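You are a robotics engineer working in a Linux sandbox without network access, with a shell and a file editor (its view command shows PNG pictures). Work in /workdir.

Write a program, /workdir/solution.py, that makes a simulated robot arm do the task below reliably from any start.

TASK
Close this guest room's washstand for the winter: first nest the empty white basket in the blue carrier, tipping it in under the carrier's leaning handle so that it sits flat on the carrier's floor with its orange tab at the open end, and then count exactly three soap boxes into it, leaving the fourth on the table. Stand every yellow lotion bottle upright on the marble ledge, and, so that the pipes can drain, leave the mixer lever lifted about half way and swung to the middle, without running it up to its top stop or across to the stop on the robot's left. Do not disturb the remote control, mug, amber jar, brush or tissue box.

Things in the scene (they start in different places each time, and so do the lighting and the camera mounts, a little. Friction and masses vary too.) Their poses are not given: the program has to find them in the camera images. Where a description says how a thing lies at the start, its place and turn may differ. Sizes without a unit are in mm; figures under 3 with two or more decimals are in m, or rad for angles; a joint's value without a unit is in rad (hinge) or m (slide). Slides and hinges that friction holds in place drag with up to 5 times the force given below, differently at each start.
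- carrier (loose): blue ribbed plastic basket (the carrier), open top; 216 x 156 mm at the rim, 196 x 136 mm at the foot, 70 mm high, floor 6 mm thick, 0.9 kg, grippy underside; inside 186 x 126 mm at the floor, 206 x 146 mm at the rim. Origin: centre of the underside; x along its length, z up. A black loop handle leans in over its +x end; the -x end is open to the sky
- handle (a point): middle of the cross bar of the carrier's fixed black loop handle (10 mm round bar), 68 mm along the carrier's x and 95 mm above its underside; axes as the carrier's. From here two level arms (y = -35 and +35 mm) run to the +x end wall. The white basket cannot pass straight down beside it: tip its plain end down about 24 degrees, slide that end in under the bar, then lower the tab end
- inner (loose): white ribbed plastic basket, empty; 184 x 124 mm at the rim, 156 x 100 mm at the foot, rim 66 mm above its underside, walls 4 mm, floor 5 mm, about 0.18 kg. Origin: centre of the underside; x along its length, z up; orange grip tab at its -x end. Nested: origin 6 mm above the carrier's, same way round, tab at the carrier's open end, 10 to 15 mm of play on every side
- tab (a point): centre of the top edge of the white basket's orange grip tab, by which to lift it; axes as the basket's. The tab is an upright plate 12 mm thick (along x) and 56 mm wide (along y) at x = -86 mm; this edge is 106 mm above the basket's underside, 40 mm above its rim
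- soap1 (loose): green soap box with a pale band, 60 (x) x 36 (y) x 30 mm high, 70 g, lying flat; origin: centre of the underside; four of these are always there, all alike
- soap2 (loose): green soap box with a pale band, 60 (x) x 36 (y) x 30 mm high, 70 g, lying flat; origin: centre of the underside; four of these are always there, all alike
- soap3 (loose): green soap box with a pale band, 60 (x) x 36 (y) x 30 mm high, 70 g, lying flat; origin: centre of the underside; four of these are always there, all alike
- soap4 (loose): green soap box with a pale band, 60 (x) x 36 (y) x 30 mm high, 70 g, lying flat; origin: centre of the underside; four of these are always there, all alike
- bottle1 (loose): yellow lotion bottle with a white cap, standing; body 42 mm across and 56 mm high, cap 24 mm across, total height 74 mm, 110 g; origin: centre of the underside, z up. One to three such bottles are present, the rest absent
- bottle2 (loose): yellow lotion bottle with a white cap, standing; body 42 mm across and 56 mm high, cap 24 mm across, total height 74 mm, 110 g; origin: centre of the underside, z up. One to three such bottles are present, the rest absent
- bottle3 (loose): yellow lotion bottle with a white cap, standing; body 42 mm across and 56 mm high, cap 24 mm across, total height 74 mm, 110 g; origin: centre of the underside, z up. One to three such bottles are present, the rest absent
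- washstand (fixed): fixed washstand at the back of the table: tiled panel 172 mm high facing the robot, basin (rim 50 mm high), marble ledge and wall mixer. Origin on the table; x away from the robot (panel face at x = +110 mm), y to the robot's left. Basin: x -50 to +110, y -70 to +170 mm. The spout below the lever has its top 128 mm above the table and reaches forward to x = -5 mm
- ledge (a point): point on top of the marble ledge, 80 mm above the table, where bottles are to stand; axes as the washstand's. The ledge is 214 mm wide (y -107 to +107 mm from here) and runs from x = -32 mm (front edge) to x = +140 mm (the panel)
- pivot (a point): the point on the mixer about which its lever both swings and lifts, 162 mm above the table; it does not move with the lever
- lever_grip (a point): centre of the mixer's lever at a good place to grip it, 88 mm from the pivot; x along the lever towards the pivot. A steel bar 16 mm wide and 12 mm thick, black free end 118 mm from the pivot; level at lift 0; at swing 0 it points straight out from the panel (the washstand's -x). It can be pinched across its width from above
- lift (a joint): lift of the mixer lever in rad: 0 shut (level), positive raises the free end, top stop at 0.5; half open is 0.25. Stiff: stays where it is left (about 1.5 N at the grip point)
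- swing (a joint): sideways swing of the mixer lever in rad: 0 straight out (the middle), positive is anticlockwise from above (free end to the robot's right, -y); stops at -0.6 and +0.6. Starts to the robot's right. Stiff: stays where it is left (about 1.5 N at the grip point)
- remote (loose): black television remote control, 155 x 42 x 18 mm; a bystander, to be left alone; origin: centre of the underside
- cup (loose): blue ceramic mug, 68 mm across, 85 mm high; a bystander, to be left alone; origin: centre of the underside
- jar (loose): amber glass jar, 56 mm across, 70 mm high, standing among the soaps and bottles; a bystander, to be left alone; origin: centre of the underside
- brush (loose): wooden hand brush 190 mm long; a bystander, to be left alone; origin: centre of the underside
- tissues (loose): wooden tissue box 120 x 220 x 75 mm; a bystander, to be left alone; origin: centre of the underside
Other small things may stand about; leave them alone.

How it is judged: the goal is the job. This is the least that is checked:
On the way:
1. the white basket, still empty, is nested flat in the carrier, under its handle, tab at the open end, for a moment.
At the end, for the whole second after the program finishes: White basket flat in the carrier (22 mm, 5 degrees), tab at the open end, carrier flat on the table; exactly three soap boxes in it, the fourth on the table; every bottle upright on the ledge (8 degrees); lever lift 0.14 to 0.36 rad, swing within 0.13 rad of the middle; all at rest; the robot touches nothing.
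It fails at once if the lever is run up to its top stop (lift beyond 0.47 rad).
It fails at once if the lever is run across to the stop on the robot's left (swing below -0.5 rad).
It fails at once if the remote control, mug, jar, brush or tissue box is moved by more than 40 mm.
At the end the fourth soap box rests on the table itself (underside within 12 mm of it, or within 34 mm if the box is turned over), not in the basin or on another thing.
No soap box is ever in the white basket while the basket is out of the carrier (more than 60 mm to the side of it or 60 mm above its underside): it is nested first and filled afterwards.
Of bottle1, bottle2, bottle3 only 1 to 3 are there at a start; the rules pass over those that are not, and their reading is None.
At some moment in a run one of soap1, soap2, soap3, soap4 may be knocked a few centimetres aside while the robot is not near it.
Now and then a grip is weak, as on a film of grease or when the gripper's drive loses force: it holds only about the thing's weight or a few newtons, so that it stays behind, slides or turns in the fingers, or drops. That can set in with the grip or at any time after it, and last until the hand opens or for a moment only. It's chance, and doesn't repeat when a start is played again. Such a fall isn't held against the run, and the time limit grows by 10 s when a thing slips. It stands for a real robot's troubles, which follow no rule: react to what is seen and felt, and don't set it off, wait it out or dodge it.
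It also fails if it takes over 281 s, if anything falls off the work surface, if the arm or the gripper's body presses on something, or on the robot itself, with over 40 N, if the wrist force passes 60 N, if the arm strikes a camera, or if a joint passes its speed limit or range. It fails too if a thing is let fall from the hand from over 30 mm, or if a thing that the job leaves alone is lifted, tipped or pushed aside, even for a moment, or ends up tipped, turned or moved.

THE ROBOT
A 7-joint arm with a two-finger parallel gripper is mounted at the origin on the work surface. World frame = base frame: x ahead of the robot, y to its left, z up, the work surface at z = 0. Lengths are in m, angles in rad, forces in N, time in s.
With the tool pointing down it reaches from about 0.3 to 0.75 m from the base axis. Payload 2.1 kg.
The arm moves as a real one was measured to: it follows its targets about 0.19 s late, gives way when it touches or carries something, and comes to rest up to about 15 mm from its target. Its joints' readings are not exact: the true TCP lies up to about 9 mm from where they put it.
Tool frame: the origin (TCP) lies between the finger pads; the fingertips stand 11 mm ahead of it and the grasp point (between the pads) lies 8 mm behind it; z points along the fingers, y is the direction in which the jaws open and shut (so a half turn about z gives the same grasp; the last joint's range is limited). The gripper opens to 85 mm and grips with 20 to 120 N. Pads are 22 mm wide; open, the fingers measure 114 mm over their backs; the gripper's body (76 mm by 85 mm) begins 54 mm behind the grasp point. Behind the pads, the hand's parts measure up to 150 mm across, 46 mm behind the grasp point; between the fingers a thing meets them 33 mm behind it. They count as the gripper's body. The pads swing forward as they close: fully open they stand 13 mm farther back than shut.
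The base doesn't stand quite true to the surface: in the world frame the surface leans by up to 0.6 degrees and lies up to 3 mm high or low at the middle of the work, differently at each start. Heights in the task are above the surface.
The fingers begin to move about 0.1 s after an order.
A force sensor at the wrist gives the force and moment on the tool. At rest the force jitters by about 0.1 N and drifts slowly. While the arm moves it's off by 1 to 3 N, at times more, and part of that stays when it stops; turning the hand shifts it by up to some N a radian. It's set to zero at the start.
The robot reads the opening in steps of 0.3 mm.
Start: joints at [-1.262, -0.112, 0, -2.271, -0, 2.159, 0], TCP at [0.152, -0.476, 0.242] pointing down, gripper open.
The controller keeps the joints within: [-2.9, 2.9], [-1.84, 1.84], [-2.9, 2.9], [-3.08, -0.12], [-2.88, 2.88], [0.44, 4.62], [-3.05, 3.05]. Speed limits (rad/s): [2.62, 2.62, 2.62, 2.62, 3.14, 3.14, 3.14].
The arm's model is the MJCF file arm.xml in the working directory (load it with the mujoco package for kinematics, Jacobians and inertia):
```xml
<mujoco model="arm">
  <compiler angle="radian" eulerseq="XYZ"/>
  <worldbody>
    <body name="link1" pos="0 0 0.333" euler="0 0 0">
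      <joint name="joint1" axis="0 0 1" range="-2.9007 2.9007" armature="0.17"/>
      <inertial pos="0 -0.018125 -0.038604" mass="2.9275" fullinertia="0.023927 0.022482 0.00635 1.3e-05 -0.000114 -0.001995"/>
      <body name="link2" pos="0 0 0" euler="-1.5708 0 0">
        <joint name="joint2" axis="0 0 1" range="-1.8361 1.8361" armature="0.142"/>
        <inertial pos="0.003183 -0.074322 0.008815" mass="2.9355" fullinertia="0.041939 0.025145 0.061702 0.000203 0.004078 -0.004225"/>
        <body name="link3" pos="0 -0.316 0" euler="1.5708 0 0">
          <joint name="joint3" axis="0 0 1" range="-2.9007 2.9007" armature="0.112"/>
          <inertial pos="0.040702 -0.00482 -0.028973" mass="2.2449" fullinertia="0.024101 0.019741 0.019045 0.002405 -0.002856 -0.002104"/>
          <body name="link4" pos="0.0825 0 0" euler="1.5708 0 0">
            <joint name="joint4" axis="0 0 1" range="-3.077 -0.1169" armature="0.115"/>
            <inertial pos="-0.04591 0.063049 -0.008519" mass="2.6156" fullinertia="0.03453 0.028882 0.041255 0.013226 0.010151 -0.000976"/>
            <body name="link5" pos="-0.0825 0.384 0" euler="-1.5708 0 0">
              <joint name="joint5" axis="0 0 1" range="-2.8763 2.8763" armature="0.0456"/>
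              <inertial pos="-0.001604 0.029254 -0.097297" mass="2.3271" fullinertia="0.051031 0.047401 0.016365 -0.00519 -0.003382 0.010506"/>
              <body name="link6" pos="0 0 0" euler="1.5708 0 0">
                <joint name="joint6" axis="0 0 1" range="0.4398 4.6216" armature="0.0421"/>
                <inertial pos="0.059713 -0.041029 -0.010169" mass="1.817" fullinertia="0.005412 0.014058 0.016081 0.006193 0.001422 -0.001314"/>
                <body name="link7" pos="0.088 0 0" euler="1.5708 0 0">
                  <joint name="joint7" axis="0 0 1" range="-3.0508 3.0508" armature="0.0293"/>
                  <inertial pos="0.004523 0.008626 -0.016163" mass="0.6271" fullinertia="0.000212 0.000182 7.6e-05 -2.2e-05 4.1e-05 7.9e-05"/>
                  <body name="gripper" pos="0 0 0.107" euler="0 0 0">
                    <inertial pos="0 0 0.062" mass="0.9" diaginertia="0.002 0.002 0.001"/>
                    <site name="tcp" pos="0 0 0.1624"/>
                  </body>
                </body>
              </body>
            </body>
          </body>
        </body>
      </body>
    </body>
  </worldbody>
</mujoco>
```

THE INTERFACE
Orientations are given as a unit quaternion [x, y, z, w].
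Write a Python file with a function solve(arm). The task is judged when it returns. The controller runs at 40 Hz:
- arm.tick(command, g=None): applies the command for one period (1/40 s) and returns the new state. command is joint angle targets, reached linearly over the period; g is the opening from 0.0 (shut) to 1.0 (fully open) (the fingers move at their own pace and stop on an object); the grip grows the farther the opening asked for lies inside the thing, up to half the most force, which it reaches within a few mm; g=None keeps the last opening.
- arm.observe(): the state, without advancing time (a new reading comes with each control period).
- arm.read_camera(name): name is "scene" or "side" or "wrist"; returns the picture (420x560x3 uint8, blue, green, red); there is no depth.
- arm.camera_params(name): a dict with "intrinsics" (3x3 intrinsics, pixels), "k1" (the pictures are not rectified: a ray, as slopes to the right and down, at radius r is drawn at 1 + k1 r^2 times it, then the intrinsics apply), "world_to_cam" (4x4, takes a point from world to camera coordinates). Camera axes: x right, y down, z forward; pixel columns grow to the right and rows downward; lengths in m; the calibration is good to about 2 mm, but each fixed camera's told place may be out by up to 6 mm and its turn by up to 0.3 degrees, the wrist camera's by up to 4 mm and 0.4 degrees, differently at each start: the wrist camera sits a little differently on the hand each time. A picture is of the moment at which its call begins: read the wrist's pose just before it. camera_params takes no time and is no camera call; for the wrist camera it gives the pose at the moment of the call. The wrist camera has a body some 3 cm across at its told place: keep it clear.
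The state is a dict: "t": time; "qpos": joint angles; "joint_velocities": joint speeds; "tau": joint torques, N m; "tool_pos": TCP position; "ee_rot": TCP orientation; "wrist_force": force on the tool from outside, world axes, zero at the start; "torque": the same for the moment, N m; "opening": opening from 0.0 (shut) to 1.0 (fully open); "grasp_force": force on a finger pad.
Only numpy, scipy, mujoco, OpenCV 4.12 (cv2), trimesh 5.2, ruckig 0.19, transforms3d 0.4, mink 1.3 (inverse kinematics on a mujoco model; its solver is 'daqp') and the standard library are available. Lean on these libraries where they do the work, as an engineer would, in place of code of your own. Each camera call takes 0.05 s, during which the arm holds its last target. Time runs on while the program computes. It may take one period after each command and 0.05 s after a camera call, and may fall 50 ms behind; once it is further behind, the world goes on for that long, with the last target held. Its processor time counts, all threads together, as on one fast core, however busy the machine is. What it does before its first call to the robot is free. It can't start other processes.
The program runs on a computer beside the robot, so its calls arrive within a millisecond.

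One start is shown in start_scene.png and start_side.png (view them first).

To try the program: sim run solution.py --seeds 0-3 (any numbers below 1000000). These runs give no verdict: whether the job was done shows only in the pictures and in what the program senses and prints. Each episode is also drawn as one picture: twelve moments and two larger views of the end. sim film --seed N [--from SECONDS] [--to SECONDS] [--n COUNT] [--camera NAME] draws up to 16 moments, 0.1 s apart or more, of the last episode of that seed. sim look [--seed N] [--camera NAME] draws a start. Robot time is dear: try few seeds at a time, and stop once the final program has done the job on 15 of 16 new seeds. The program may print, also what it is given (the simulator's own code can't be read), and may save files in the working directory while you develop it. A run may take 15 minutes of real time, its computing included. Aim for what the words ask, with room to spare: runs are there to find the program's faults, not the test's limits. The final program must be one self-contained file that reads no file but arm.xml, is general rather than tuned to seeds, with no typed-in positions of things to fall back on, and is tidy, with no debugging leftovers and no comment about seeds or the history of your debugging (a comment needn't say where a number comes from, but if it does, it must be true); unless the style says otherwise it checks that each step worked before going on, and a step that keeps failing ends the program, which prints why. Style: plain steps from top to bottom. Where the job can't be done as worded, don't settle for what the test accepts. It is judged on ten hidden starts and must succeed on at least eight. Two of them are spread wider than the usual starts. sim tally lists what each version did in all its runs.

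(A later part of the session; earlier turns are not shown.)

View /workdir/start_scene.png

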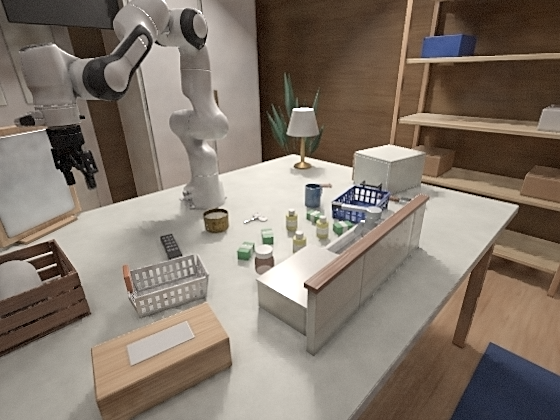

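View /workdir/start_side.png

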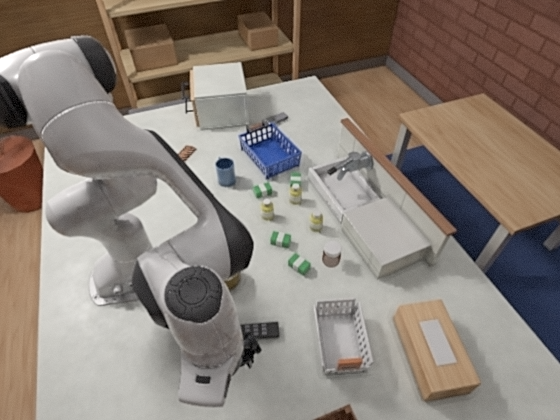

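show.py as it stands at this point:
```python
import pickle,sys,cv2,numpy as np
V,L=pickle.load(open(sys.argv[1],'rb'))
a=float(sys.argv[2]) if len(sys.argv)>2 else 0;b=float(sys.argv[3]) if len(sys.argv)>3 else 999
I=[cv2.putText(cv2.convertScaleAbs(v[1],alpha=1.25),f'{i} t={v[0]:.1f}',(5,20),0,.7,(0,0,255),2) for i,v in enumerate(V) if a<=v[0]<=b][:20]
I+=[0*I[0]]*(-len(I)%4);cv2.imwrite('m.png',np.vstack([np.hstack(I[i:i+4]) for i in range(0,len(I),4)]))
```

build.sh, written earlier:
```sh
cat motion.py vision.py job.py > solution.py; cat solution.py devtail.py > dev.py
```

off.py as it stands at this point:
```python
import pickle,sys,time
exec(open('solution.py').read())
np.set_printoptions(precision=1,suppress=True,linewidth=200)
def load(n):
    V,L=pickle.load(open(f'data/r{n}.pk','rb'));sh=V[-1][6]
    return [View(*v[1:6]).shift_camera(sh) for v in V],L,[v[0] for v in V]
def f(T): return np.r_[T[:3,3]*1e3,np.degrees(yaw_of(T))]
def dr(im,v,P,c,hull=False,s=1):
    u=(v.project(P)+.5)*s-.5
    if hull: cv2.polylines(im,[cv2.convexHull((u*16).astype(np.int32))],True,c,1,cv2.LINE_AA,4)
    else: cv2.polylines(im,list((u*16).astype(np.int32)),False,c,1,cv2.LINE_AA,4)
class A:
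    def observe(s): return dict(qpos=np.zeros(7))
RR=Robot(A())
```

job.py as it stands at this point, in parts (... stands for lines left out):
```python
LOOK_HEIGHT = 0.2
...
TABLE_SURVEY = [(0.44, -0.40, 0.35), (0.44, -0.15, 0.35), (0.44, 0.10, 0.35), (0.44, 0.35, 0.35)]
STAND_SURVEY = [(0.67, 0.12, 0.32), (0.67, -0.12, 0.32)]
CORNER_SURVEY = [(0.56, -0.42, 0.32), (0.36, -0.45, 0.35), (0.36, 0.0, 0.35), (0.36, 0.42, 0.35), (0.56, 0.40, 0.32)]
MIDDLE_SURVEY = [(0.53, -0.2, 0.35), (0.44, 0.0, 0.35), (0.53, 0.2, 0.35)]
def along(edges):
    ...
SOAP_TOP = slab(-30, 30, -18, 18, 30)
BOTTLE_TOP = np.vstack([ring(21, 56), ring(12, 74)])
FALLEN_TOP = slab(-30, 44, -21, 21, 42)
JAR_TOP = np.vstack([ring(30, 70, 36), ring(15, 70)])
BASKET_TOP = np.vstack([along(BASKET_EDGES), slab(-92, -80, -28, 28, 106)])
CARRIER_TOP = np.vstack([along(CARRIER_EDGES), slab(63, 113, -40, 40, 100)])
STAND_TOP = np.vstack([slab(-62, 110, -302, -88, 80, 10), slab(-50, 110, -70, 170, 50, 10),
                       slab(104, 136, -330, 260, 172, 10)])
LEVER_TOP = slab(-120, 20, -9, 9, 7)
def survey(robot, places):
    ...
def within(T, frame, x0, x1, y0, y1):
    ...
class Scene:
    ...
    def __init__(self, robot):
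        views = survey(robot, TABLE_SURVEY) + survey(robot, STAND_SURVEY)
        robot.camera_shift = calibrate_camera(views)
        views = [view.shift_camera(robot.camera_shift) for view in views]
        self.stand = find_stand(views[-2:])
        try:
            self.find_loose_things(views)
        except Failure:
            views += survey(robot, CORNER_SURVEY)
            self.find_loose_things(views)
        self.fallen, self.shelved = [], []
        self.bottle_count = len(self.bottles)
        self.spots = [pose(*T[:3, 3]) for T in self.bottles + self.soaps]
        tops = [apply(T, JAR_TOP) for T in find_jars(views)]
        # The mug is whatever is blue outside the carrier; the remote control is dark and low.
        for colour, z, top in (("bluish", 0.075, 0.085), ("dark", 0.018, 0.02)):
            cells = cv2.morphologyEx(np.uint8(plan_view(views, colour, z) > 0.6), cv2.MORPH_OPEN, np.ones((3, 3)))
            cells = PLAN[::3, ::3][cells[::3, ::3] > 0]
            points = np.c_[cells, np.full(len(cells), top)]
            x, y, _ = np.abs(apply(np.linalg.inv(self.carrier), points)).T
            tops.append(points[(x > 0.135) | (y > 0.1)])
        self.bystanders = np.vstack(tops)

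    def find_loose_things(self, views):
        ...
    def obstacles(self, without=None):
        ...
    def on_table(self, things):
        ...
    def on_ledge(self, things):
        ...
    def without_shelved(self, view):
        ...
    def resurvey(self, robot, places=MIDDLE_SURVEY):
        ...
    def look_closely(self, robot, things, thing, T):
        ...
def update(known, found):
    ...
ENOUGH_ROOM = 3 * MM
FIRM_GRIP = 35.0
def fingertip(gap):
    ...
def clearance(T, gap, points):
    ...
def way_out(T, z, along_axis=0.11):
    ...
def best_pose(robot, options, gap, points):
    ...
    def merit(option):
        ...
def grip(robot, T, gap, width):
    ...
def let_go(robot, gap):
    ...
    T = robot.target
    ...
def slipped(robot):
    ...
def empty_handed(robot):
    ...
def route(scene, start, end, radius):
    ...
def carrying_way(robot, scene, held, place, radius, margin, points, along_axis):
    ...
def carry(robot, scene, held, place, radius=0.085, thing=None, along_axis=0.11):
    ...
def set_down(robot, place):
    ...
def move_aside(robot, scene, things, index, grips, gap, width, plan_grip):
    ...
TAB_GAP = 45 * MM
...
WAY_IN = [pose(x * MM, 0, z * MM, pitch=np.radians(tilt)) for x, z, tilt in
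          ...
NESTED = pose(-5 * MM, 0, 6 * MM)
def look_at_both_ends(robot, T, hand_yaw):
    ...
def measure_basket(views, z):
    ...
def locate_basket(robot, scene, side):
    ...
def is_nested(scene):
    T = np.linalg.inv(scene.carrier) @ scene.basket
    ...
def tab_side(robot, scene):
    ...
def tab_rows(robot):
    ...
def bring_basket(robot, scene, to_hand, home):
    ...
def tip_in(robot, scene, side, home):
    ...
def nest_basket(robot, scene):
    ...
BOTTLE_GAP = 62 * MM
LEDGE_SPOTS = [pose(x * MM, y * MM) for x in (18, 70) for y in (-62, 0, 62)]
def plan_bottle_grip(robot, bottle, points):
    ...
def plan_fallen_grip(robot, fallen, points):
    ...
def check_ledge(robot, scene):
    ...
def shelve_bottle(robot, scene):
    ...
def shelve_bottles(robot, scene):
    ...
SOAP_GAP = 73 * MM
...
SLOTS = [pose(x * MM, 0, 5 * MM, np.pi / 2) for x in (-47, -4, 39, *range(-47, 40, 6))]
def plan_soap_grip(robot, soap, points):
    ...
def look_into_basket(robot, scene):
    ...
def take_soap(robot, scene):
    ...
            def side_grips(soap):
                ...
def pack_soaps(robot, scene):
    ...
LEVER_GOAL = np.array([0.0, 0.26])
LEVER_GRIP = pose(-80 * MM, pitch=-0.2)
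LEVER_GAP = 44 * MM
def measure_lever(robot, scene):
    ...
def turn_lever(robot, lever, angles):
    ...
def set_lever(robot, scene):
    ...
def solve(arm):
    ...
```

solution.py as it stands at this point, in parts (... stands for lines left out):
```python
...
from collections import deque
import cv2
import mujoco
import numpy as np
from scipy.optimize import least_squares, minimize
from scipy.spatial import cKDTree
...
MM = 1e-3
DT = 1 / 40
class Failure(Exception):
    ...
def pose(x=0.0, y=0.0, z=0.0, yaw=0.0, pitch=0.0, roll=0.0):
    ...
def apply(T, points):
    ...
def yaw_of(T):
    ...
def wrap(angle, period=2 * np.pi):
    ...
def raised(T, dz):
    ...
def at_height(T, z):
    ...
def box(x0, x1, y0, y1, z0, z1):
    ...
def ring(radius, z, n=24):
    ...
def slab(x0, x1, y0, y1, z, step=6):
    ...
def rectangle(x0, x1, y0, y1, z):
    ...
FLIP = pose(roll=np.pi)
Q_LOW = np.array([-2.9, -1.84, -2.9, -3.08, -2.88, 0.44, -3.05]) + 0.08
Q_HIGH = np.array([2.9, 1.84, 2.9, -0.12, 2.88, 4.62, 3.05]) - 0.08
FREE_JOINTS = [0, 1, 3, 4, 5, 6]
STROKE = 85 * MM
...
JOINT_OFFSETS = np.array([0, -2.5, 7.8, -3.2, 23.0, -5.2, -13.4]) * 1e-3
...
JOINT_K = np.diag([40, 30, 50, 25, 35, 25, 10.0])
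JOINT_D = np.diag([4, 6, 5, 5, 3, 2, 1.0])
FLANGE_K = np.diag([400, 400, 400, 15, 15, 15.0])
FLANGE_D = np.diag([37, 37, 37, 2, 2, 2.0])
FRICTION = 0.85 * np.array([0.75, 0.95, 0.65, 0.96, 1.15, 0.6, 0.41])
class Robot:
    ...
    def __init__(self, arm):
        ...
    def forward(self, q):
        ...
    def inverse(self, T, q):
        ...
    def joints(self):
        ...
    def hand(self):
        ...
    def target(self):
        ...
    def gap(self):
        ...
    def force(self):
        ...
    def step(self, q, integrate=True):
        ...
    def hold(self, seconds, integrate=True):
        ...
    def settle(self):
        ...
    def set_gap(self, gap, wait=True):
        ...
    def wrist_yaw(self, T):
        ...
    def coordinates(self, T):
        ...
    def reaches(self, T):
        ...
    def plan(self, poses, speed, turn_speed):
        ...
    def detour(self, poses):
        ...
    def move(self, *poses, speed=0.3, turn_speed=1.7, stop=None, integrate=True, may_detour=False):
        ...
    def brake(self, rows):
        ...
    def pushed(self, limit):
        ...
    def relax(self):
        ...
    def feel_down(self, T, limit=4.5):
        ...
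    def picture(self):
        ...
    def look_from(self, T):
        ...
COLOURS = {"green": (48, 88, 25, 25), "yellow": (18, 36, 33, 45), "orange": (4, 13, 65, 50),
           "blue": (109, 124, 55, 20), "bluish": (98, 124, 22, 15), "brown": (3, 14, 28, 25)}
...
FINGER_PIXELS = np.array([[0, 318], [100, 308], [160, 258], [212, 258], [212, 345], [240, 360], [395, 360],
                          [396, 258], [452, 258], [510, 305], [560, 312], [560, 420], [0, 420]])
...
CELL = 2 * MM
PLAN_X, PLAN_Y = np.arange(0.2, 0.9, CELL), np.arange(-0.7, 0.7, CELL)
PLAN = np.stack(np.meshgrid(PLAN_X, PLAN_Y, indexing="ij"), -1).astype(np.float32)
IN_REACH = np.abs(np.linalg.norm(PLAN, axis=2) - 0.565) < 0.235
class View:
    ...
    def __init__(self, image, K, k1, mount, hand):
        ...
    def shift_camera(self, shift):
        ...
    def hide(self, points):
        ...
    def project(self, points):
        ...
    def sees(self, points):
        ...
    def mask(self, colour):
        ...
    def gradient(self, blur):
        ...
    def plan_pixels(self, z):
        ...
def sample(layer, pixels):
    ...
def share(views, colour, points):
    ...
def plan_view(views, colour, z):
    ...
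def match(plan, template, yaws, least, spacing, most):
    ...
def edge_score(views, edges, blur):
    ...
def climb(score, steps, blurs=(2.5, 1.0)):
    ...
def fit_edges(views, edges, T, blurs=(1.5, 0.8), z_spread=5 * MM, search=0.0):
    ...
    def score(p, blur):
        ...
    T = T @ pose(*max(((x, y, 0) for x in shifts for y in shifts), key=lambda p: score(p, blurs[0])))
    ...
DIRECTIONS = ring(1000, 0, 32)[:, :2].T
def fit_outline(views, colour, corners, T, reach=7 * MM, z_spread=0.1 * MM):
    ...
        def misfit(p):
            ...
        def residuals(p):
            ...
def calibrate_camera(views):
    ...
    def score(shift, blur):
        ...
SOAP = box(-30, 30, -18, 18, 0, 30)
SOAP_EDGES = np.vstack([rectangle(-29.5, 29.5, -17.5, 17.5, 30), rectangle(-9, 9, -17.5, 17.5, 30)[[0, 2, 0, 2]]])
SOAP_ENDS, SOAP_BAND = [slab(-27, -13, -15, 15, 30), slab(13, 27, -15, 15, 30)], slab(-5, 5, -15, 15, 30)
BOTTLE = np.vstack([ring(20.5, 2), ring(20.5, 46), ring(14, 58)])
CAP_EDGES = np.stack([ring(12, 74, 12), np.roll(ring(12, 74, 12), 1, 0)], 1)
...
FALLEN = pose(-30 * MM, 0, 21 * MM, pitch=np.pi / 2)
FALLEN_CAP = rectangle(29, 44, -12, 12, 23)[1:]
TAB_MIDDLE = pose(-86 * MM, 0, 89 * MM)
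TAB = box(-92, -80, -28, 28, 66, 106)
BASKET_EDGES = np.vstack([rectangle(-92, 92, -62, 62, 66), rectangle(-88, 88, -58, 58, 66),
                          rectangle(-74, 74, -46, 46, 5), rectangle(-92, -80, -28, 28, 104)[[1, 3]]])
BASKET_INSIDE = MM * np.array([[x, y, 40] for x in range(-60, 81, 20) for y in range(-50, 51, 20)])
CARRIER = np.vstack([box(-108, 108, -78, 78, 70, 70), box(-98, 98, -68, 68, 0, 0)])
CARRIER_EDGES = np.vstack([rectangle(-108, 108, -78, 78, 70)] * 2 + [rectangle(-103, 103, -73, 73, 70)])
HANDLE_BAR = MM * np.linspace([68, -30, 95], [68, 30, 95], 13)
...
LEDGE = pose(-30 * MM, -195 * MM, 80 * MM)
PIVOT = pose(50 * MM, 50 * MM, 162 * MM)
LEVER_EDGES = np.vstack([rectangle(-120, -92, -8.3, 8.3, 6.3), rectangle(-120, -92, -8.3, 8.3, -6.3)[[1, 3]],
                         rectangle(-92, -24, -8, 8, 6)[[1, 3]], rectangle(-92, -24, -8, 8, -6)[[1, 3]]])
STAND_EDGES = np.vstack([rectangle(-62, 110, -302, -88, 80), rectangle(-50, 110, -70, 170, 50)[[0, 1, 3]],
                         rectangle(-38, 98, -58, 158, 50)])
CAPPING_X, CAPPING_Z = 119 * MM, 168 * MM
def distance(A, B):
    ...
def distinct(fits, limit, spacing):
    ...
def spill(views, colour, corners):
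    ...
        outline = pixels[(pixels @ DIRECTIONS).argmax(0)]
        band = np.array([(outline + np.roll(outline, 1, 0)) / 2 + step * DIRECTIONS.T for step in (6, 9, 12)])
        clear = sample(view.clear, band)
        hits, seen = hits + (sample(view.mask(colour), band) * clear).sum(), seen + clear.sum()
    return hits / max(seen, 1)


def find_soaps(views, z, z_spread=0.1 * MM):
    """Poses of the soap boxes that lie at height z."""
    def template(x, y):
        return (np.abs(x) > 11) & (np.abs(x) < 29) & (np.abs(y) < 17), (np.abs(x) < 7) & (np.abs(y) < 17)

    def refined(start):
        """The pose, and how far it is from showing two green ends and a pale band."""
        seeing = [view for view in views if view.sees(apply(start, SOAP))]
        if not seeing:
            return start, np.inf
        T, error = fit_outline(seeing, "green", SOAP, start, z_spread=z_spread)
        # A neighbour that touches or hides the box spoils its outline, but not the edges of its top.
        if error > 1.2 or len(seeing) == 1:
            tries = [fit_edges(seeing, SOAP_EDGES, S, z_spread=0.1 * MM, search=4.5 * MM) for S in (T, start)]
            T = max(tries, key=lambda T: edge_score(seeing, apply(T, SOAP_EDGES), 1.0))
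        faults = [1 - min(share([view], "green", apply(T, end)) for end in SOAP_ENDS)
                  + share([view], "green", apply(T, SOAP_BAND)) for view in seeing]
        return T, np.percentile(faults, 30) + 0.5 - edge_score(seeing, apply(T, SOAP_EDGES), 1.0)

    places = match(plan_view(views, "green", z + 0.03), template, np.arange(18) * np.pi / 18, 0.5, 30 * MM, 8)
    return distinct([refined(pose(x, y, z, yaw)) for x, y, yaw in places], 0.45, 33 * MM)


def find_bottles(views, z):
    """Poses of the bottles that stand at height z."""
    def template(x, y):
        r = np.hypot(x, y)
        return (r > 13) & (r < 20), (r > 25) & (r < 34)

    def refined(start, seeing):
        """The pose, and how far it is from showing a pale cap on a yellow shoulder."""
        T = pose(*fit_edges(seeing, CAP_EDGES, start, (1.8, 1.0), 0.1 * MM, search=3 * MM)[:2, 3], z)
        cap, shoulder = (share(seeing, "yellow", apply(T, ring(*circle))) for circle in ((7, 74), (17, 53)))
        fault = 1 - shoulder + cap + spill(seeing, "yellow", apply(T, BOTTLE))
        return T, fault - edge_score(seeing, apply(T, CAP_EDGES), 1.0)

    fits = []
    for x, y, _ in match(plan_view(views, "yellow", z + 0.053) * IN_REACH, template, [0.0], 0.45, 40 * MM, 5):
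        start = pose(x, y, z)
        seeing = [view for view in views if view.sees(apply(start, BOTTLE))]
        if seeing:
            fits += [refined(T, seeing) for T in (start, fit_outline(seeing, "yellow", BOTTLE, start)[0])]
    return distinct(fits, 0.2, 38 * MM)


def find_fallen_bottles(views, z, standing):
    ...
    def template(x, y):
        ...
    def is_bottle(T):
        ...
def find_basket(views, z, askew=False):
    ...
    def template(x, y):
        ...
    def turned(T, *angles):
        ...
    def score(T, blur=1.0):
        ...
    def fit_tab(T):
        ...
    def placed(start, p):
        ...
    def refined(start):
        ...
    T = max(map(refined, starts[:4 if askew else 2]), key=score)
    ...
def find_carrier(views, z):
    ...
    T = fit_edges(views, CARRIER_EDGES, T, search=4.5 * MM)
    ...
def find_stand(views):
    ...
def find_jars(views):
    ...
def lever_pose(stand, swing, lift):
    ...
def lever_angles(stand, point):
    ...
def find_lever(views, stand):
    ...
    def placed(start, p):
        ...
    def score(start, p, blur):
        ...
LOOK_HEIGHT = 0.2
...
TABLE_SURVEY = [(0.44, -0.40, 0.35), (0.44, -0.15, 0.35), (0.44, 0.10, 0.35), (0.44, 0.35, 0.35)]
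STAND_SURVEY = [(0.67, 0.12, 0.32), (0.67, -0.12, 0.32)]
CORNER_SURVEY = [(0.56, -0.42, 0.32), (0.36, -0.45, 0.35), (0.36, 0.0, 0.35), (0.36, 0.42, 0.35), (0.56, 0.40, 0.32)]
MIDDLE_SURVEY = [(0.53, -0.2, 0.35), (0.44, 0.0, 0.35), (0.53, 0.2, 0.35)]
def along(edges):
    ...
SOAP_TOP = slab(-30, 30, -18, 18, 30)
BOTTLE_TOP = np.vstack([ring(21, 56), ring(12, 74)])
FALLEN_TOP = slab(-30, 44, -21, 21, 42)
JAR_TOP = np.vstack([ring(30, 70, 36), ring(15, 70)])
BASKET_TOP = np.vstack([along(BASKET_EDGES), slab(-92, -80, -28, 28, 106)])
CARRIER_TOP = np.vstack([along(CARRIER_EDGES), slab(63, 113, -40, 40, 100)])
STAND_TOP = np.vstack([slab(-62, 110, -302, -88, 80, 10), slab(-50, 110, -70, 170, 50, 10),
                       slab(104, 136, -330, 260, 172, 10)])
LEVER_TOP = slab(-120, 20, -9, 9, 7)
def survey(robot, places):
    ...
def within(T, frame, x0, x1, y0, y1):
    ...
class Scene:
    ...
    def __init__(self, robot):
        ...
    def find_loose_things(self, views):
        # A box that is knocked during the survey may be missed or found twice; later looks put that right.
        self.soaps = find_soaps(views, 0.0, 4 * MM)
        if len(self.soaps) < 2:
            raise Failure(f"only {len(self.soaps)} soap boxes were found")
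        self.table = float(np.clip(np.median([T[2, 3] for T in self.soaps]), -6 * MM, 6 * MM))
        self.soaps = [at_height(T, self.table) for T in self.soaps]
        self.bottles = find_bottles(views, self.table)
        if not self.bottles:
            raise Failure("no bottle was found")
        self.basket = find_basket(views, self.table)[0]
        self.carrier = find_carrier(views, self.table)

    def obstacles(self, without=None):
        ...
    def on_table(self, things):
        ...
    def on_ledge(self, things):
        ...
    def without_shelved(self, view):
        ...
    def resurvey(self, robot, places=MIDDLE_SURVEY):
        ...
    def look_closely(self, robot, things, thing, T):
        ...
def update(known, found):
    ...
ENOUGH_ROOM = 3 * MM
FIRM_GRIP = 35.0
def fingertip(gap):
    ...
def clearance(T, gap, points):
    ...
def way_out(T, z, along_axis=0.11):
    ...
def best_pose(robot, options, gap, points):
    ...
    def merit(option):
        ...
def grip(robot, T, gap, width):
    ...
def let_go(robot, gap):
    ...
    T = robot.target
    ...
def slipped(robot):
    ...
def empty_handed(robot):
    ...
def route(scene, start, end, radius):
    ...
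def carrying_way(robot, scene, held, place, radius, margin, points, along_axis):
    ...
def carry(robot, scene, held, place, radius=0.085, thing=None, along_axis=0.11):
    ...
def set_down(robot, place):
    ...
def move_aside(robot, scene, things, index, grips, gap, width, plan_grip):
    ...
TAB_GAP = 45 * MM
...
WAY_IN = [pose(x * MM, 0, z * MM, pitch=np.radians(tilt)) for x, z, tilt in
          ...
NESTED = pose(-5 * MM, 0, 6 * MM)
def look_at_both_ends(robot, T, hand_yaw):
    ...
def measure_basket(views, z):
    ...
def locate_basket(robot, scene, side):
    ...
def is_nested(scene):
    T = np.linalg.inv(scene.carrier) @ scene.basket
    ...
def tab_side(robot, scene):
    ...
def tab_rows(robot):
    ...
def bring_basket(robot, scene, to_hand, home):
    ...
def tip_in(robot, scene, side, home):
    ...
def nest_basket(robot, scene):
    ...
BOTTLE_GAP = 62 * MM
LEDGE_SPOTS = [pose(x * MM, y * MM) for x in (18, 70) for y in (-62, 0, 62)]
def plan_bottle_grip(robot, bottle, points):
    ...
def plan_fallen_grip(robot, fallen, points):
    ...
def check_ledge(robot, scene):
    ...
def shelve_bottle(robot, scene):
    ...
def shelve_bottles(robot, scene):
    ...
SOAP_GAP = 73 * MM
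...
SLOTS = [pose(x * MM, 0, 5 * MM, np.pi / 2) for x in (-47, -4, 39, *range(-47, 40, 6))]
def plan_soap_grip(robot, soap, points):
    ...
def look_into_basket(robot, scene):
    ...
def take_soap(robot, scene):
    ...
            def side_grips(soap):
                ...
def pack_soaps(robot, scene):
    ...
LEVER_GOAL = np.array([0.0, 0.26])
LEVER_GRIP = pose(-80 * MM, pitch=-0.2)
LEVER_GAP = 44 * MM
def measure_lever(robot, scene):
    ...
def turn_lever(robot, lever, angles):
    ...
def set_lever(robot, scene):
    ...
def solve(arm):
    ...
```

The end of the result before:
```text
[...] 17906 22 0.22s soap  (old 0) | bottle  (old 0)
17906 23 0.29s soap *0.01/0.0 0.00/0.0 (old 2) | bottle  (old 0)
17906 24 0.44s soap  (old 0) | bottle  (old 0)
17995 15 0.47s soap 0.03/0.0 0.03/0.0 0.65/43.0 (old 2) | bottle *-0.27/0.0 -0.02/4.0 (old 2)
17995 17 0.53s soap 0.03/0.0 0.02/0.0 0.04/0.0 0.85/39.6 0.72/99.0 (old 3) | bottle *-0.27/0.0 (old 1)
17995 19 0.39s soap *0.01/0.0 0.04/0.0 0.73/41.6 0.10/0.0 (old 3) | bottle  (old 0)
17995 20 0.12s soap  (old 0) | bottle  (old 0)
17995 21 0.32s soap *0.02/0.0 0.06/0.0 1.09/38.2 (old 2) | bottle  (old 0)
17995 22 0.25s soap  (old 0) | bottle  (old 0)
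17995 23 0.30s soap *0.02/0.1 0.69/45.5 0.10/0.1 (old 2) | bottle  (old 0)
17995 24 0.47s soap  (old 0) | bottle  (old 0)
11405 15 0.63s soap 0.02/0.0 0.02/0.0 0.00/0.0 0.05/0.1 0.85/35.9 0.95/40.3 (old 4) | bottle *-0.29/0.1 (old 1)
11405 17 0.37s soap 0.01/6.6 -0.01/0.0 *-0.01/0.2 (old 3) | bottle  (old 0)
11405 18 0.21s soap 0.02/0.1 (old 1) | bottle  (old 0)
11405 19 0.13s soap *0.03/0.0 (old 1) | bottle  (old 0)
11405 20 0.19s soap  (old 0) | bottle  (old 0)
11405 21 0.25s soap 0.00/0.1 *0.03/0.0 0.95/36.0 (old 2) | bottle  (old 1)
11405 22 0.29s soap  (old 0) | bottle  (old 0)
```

```bash
cd /workdir && cat > d9.py <<'E'
exec(open('off.py').read())
OLD={};exec(open('sol_v3.py').read(),OLD)
ims=[]
for n,i in [(24433,27),(5239,26),(13188,15),(13188,22),(24432,11),(24433,16),(13188,11),(13188,17),(11405,17),(13189,15),(5239,28),(17906,17)]:
    V,L,t=load(n);raw=pickle.load(open(f'data/r{n}.pk','rb'))[0];v=V[i]
    z=float(np.median([T[2,3] for T in find_soaps(V[:6],0,4*MM)]))
    ov=OLD['View'](*raw[i][1:6]).shift_camera(raw[-1][6])
    im=cv2.resize(cv2.convertScaleAbs(v.image,alpha=1.2),None,fx=1.3,fy=1.3,interpolation=cv2.INTER_CUBIC)
    for T in [OLD['fit_edges']([ov],SOAP_EDGES,T,z_spread=1e-4) for T in OLD['find_soaps']([ov],z)]: dr(im,v,apply(T,SOAP_EDGES),(255,0,0),s=1.3)
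    for T in OLD['find_bottles']([ov],z): dr(im,v,apply(T,CAP_EDGES),(255,0,0),s=1.3)
    for T in find_soaps([v],z): dr(im,v,apply(T,SOAP_EDGES),(0,0,255),s=1.3)
    for T in find_bottles([v],z): dr(im,v,apply(T,CAP_EDGES),(0,0,255),s=1.3)
    ims.append(im[:420])
cv2.imwrite('m.png',np.vstack([np.hstack(ims[k:k+3]) for k in (0,3,6,9)]))
E
python d9.py
```

View /workdir/m.png

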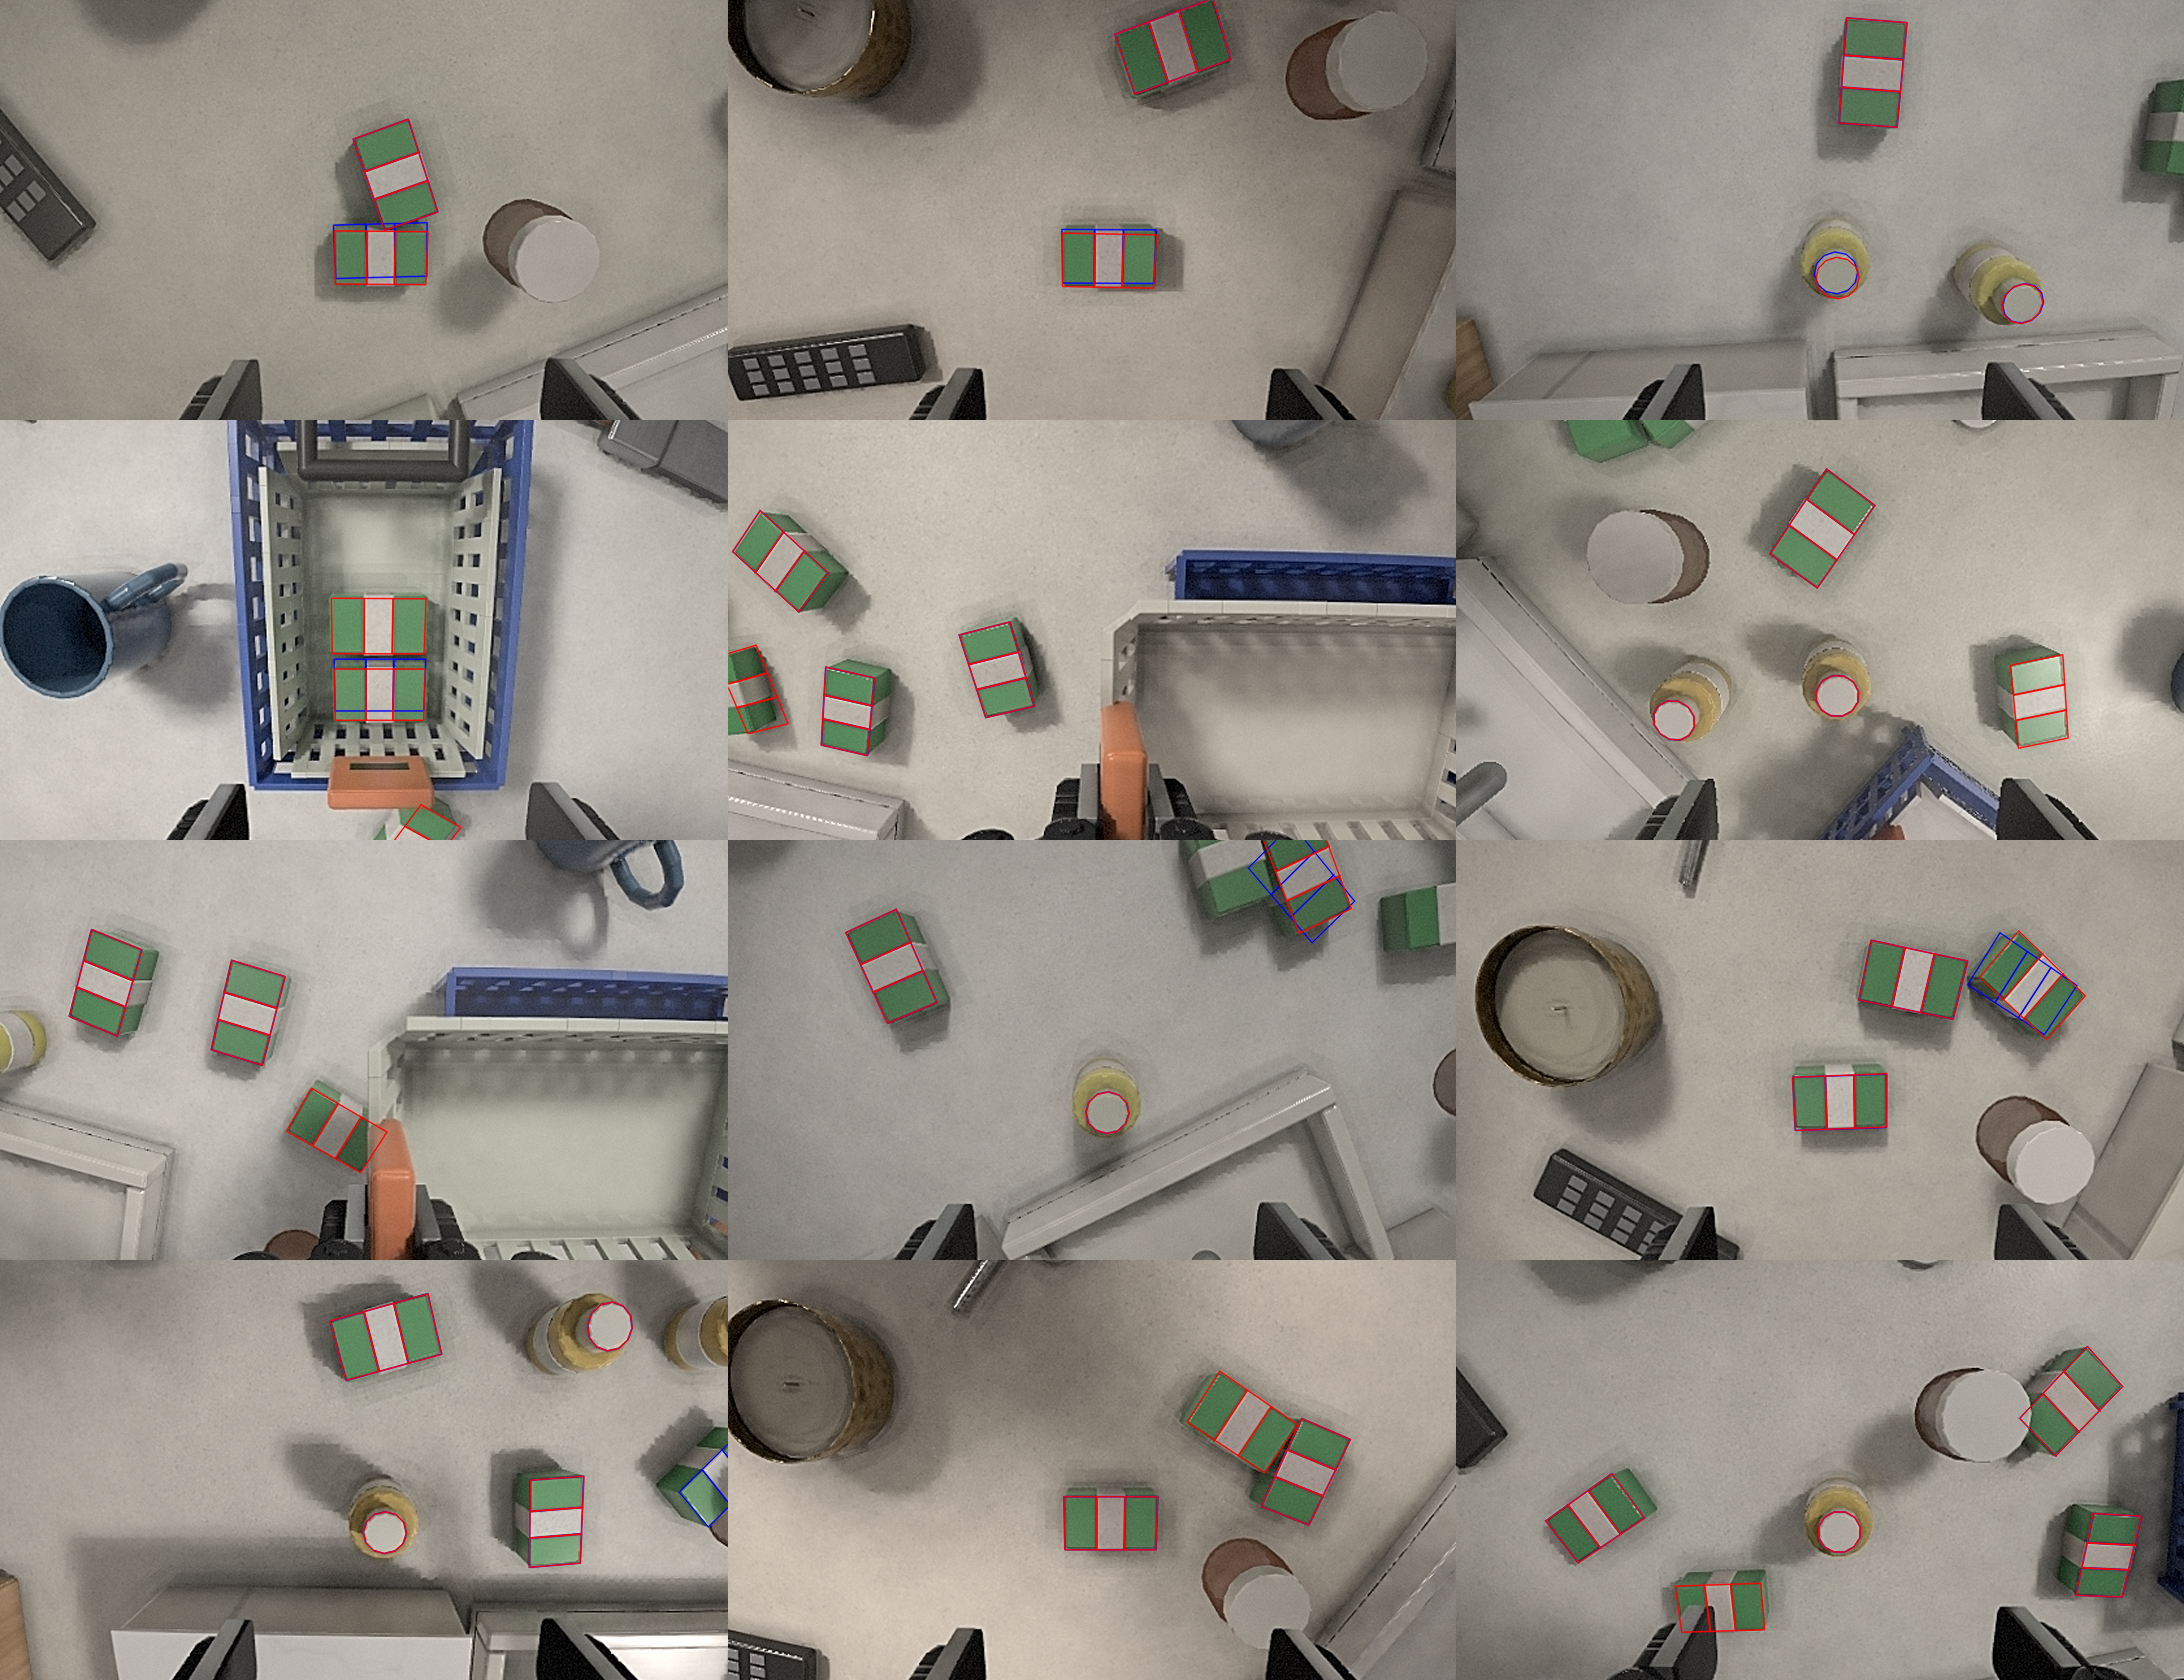

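```bash
cd /workdir && python - <<'E'
j=open('job.py').read()
j=j.replace('''        tops = [apply(T, JAR_TOP) for T in find_jars(views)]
''','''        taken = cKDTree(np.vstack([apply(T, SOAP_TOP)[:, :2] for T in self.soaps]))
        tops = [apply(T, JAR_TOP) for T in find_jars(views) if taken.query(T[:2, 3])[0] > 18 * MM]
''')
open('job.py','w').write(j)
E
sh build.sh; for s in 16 106 114 112; do sim run dev.py --seeds $s > /tmp/o$s.txt & done; wait; cat /tmp/o16.txt /tmp/o106.txt /tmp/o114.txt /tmp/o112.txt
```

```text
seed 16: ran (145.0 s, 2.92 s of it while the program computed)
  peaks (forces smoothed over 0.04 s; joint_speed as a share of its limit): {'wrist_N': 11.3, 'joint_speed': 0.51}
  printed:
    data/r21905.pk
    [ 28.7] grip True w=11.2 F=60 room=nan lean=0.00
    [ 28.7- 28.9] tab_rows -> [ 54. 224.]
    [ 34.1- 35.0] tab_rows -> [ 52. 225.]
    [ 25.2- 44.3] tip_in -> 
    nested? [-5.772  0.531  3.968] [-0.1  0. ]
    [ 14.9- 47.6] nest_basket -> 
    [ 53.4] grip True w=40.4 F=61 room=15.7 lean=0.00
    [ 59.4] set down at 10.1
    [ 47.6- 69.7] shelve_bottles -> 
    [ 75.4] grip True w=58.2 F=68 room=30.4 lean=0.00
    [ 82.4] set down at 4.0
    [ 92.1] grip True w=58.5 F=68 room=26.5 lean=0.00
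    [ 99.2] set down at 3.9
    [109.5] grip True w=58.5 F=68 room=19.7 lean=0.25
    [116.7] set down at 7.7
    [ 69.7-127.8] pack_soaps -> 
    [135.9] grip True w=14.6 F=65 room=nan lean=0.19
    Done: basket nested, 3 soap boxes in it, 1 bottle(s) on the ledge, lever at swing 0.00 and lift 0.26 rad.
seed 16 drawn, picture: /workdir/pics/film_67_16.png
1 run
seed 106: ran (187.89 s, 4.27 s of it while the program computed)
  peaks (forces smoothed over 0.04 s; joint_speed as a share of its limit): {'wrist_N': 12.07, 'joint_speed': 0.58}
  printed:
    data/r21908.pk
    [ 28.4] grip True w=11.2 F=59 room=nan lean=0.00
    [ 28.4- 28.6] tab_rows -> [ 63. 216.]
    [ 33.7- 34.7] tab_rows -> [ 74. 215.]
    The basket has shifted in the fingers; setting it down for a new grip.
    [ 43.1] set down at 0.3
    [ 24.1- 45.4] tip_in -> 
    nested? [-701.627   88.456   -6.948] [-9.4  0. ]
    The basket is not nested yet; trying again.
    [ 52.7] grip True w=11.2 F=59 room=nan lean=0.00
    [ 52.7- 52.9] tab_rows -> [ 74. 216.]
    [ 58.1- 59.0] tab_rows -> [ 75. 216.]
    [ 48.8- 68.2] tip_in -> 
    nested? [-6.952  1.138  4.36 ] [-0.1  0. ]
    [ 15.4- 71.5] nest_basket -> 
    [ 77.7] grip True w=40.1 F=61 room=20.0 lean=0.00
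    [ 83.8] set down at 5.4
    [ 93.2] grip True w=40.4 F=61 room=12.9 lean=0.00
    [100.5] set down at 5.9
    [ 71.5-111.0] shelve_bottles -> 
    [117.5] grip True w=58.5 F=67 room=44.2 lean=0.00
    [124.5] set down at 3.4
    [135.5] grip True w=58.2 F=68 room=50.0 lean=0.00
    [143.4] set down at 3.6
    [152.7] grip True w=58.5 F=68 room=50.0 lean=0.00
    [159.7] set down at 4.0
    [111.0-170.7] pack_soaps -> 
    [178.8] grip True w=14.6 F=65 room=nan lean=0.18
    Done: basket nested, 3 soap boxes in it, 2 bottle(s) on the ledge, lever at swing 0.01 and lift 0.23 rad.
seed 106 drawn, picture: /workdir/pics/film_69_106.png
1 run
seed 114: ran (172.37 s, 4.08 s of it while the program computed)
  peaks (forces smoothed over 0.04 s; joint_speed as a share of its limit): {'wrist_N': 11.61, 'joint_speed': 0.6}
  printed:
    data/r21913.pk
    [ 29.3] grip True w=11.2 F=60 room=nan lean=0.00
    [ 29.3- 29.5] tab_rows -> [ 51. 214.]
    [ 34.1- 34.3] tab_rows -> [ 54. 214.]
    [ 25.0- 43.4] tip_in -> 
    nested? [-3.958 -2.394  5.503] [0.2 0. ]
    [ 15.3- 46.1] nest_basket -> 
    [ 53.4] grip True w=40.4 F=61 room=32.4 lean=0.00
    [ 59.8] set down at 2.1
    [ 69.2] grip True w=40.4 F=61 room=10.8 lean=0.00
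    [ 76.4] set down at 1.9
    [ 46.1- 87.2] shelve_bottles -> 
    [ 93.8] grip True w=58.5 F=68 room=37.0 lean=0.00
    [100.8] set down at 4.5
    [111.4] grip True w=58.5 F=68 room=34.4 lean=0.25
    [118.4] set down at 8.7
    [128.5] grip True w=58.5 F=69 room=17.3 lean=0.00
    [136.4] set down at 5.2
    [ 87.2-146.8] pack_soaps -> 
    [155.9] grip False w=44.1 F=0 room=nan lean=0.20
    [163.6] grip True w=14.4 F=65 room=nan lean=0.17
    Done: basket nested, 3 soap boxes in it, 2 bottle(s) on the ledge, lever at swing 0.01 and lift 0.23 rad.
seed 114 drawn, picture: /workdir/pics/film_68_114.png
1 run
seed 112: ran (196.32 s, 4.07 s of it while the program computed)
  peaks (forces smoothed over 0.04 s; joint_speed as a share of its limit): {'wrist_N': 13.16, 'joint_speed': 0.6}
  printed:
    data/r21909.pk
    [ 30.1] grip True w=11.2 F=60 room=nan lean=0.00
    [ 30.1- 30.2] tab_rows -> [ 46. 216.]
    [ 35.5- 36.5] tab_rows -> [ 45. 214.]
    [ 25.8- 45.7] tip_in -> 
    nested? [-6.07   1.394  5.443] [0. 0.]
    [ 15.3- 49.0] nest_basket -> 
    [ 56.7] grip True w=40.4 F=61 room=26.7 lean=0.00
    [ 62.6] set down at 1.4
    [ 73.4] grip True w=40.1 F=61 room=10.2 lean=0.00
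    [ 80.9] set down at 1.8
    [ 49.0- 91.7] shelve_bottles -> 
    [ 98.5] grip True w=58.5 F=68 room=50.0 lean=0.00
    [106.3] set down at 4.5
    [116.7] grip True w=58.2 F=68 room=22.5 lean=0.00
    [123.7] set down at 4.9
    [132.4] grip True w=58.2 F=69 room=33.0 lean=0.00
    [139.3] set down at 7.3
    [ 91.7-150.2] pack_soaps -> 
    [159.4] grip False w=44.1 F=0 room=nan lean=0.22
    [168.3] grip False w=44.1 F=0 room=nan lean=0.23
    [177.3] grip False w=44.1 F=0 room=nan lean=0.23
    [186.1] grip False w=44.1 F=0 room=nan lean=0.22
    [195.0] grip False w=44.1 F=0 room=nan lean=0.23
    Stopped: the lever could not be set.
seed 112 drawn, picture: /workdir/pics/film_66_112.png
1 run
```

```bash
cd /workdir && cat pl.py; python pl.py 21909:154:170 21913:150:172 21905:53:61; python show.py data/r21909.pk 150 200
```

View /workdir/m2.png

```bash
cd /workdir && sim film --seed 112 --from 154.5 --to 158.5 --n 8 --camera wrist
```

```text
import sys,pickle,numpy as np,cv2
def plot(rows,t,W=660):
    H=170;im=np.full((H*len(rows),W,3),255,np.uint8)
    for i,r in enumerate(rows):
        lo=min(x.min() for x in r);hi=max(x.max() for x in r)+1e-9
        for s in np.arange(np.ceil(t[0]),t[-1]): x=int((s-t[0])/(t[-1]-t[0])*W);cv2.line(im,(x,i*H),(x,i*H+H),(230,230,230));cv2.putText(im,str(int(s)),(x,i*H+H-3),0,.35,(99,99,99))
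        for x,c in zip(r,[(255,0,0),(0,0,255),(0,150,0),(0,0,0)]):
            cv2.polylines(im,[np.c_[(t-t[0])/(t[-1]-t[0])*W,i*H+H-5-(x-lo)/(hi-lo)*(H-10)].astype(np.int32)],False,c)
        cv2.putText(im,f'{lo:.1f} {hi:.1f}',(5,i*H+15),0,.5,(0,0,0))
    return im
O=[]
for a in sys.argv[1:]:
    f,t0,t1=a.split(':');L=pickle.load(open(f'data/r{f}.pk','rb'))[1];L=L[(L[:,0]>float(t0))&(L[:,0]<float(t1))]
    O.append(plot([[L[:,3]*1e3],list((L[:,4:7]-L[0,4:7]).T),[L[:,10]*85],[L[:,11]]],L[:,0]))
O+=[0*O[0]]*(-len(O)%3);cv2.imwrite('m2.png',np.vstack([np.hstack(O[i:i+3]) for i in range(0,len(O),3)]))
```

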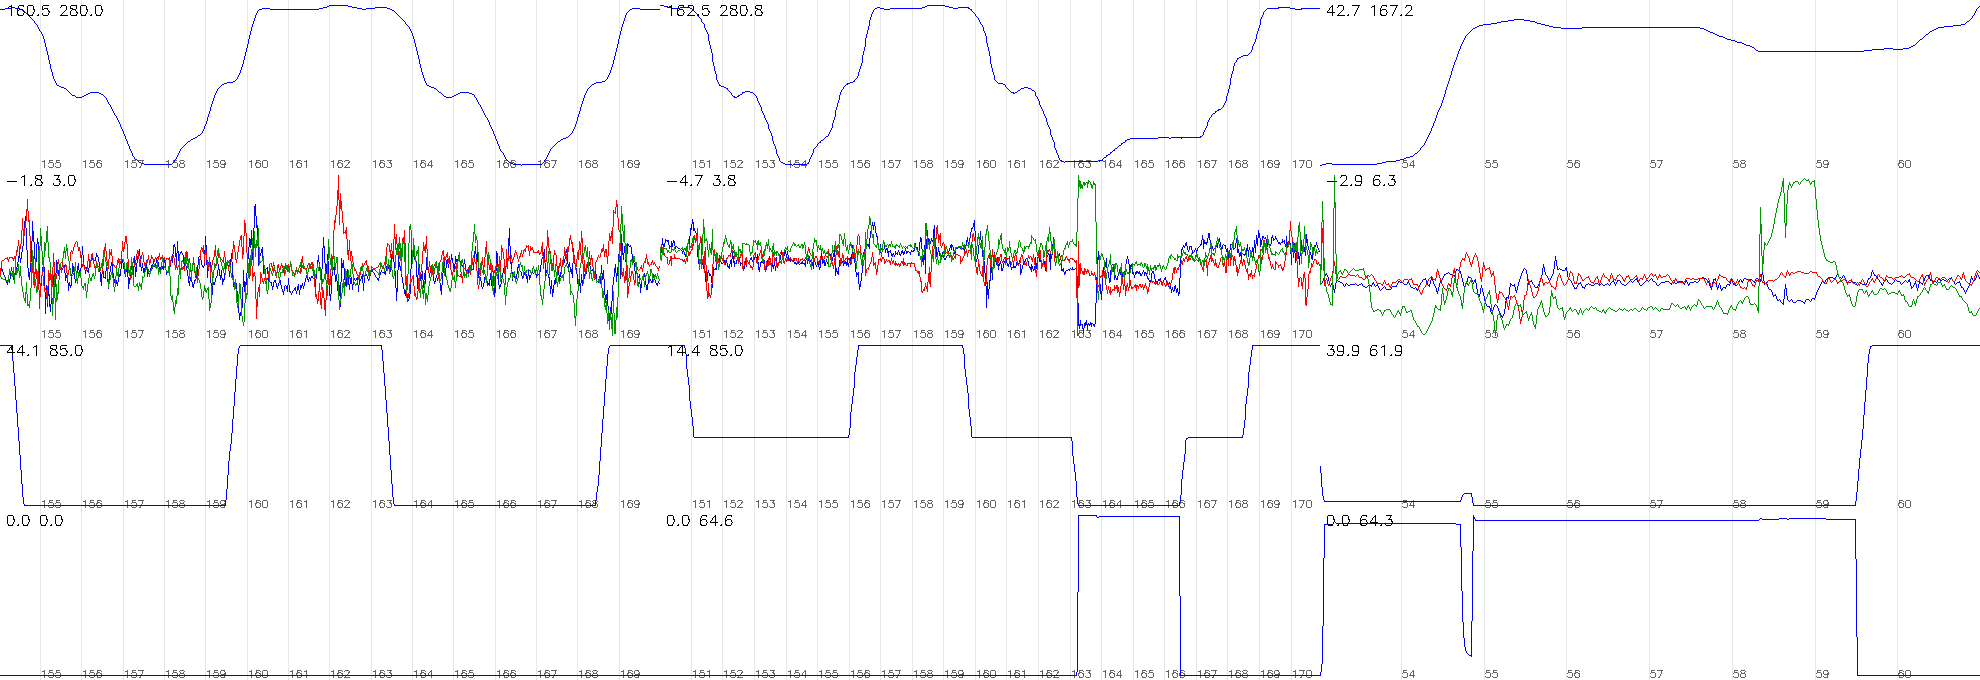

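```text
picture: /workdir/pics/part_1_112.png
```

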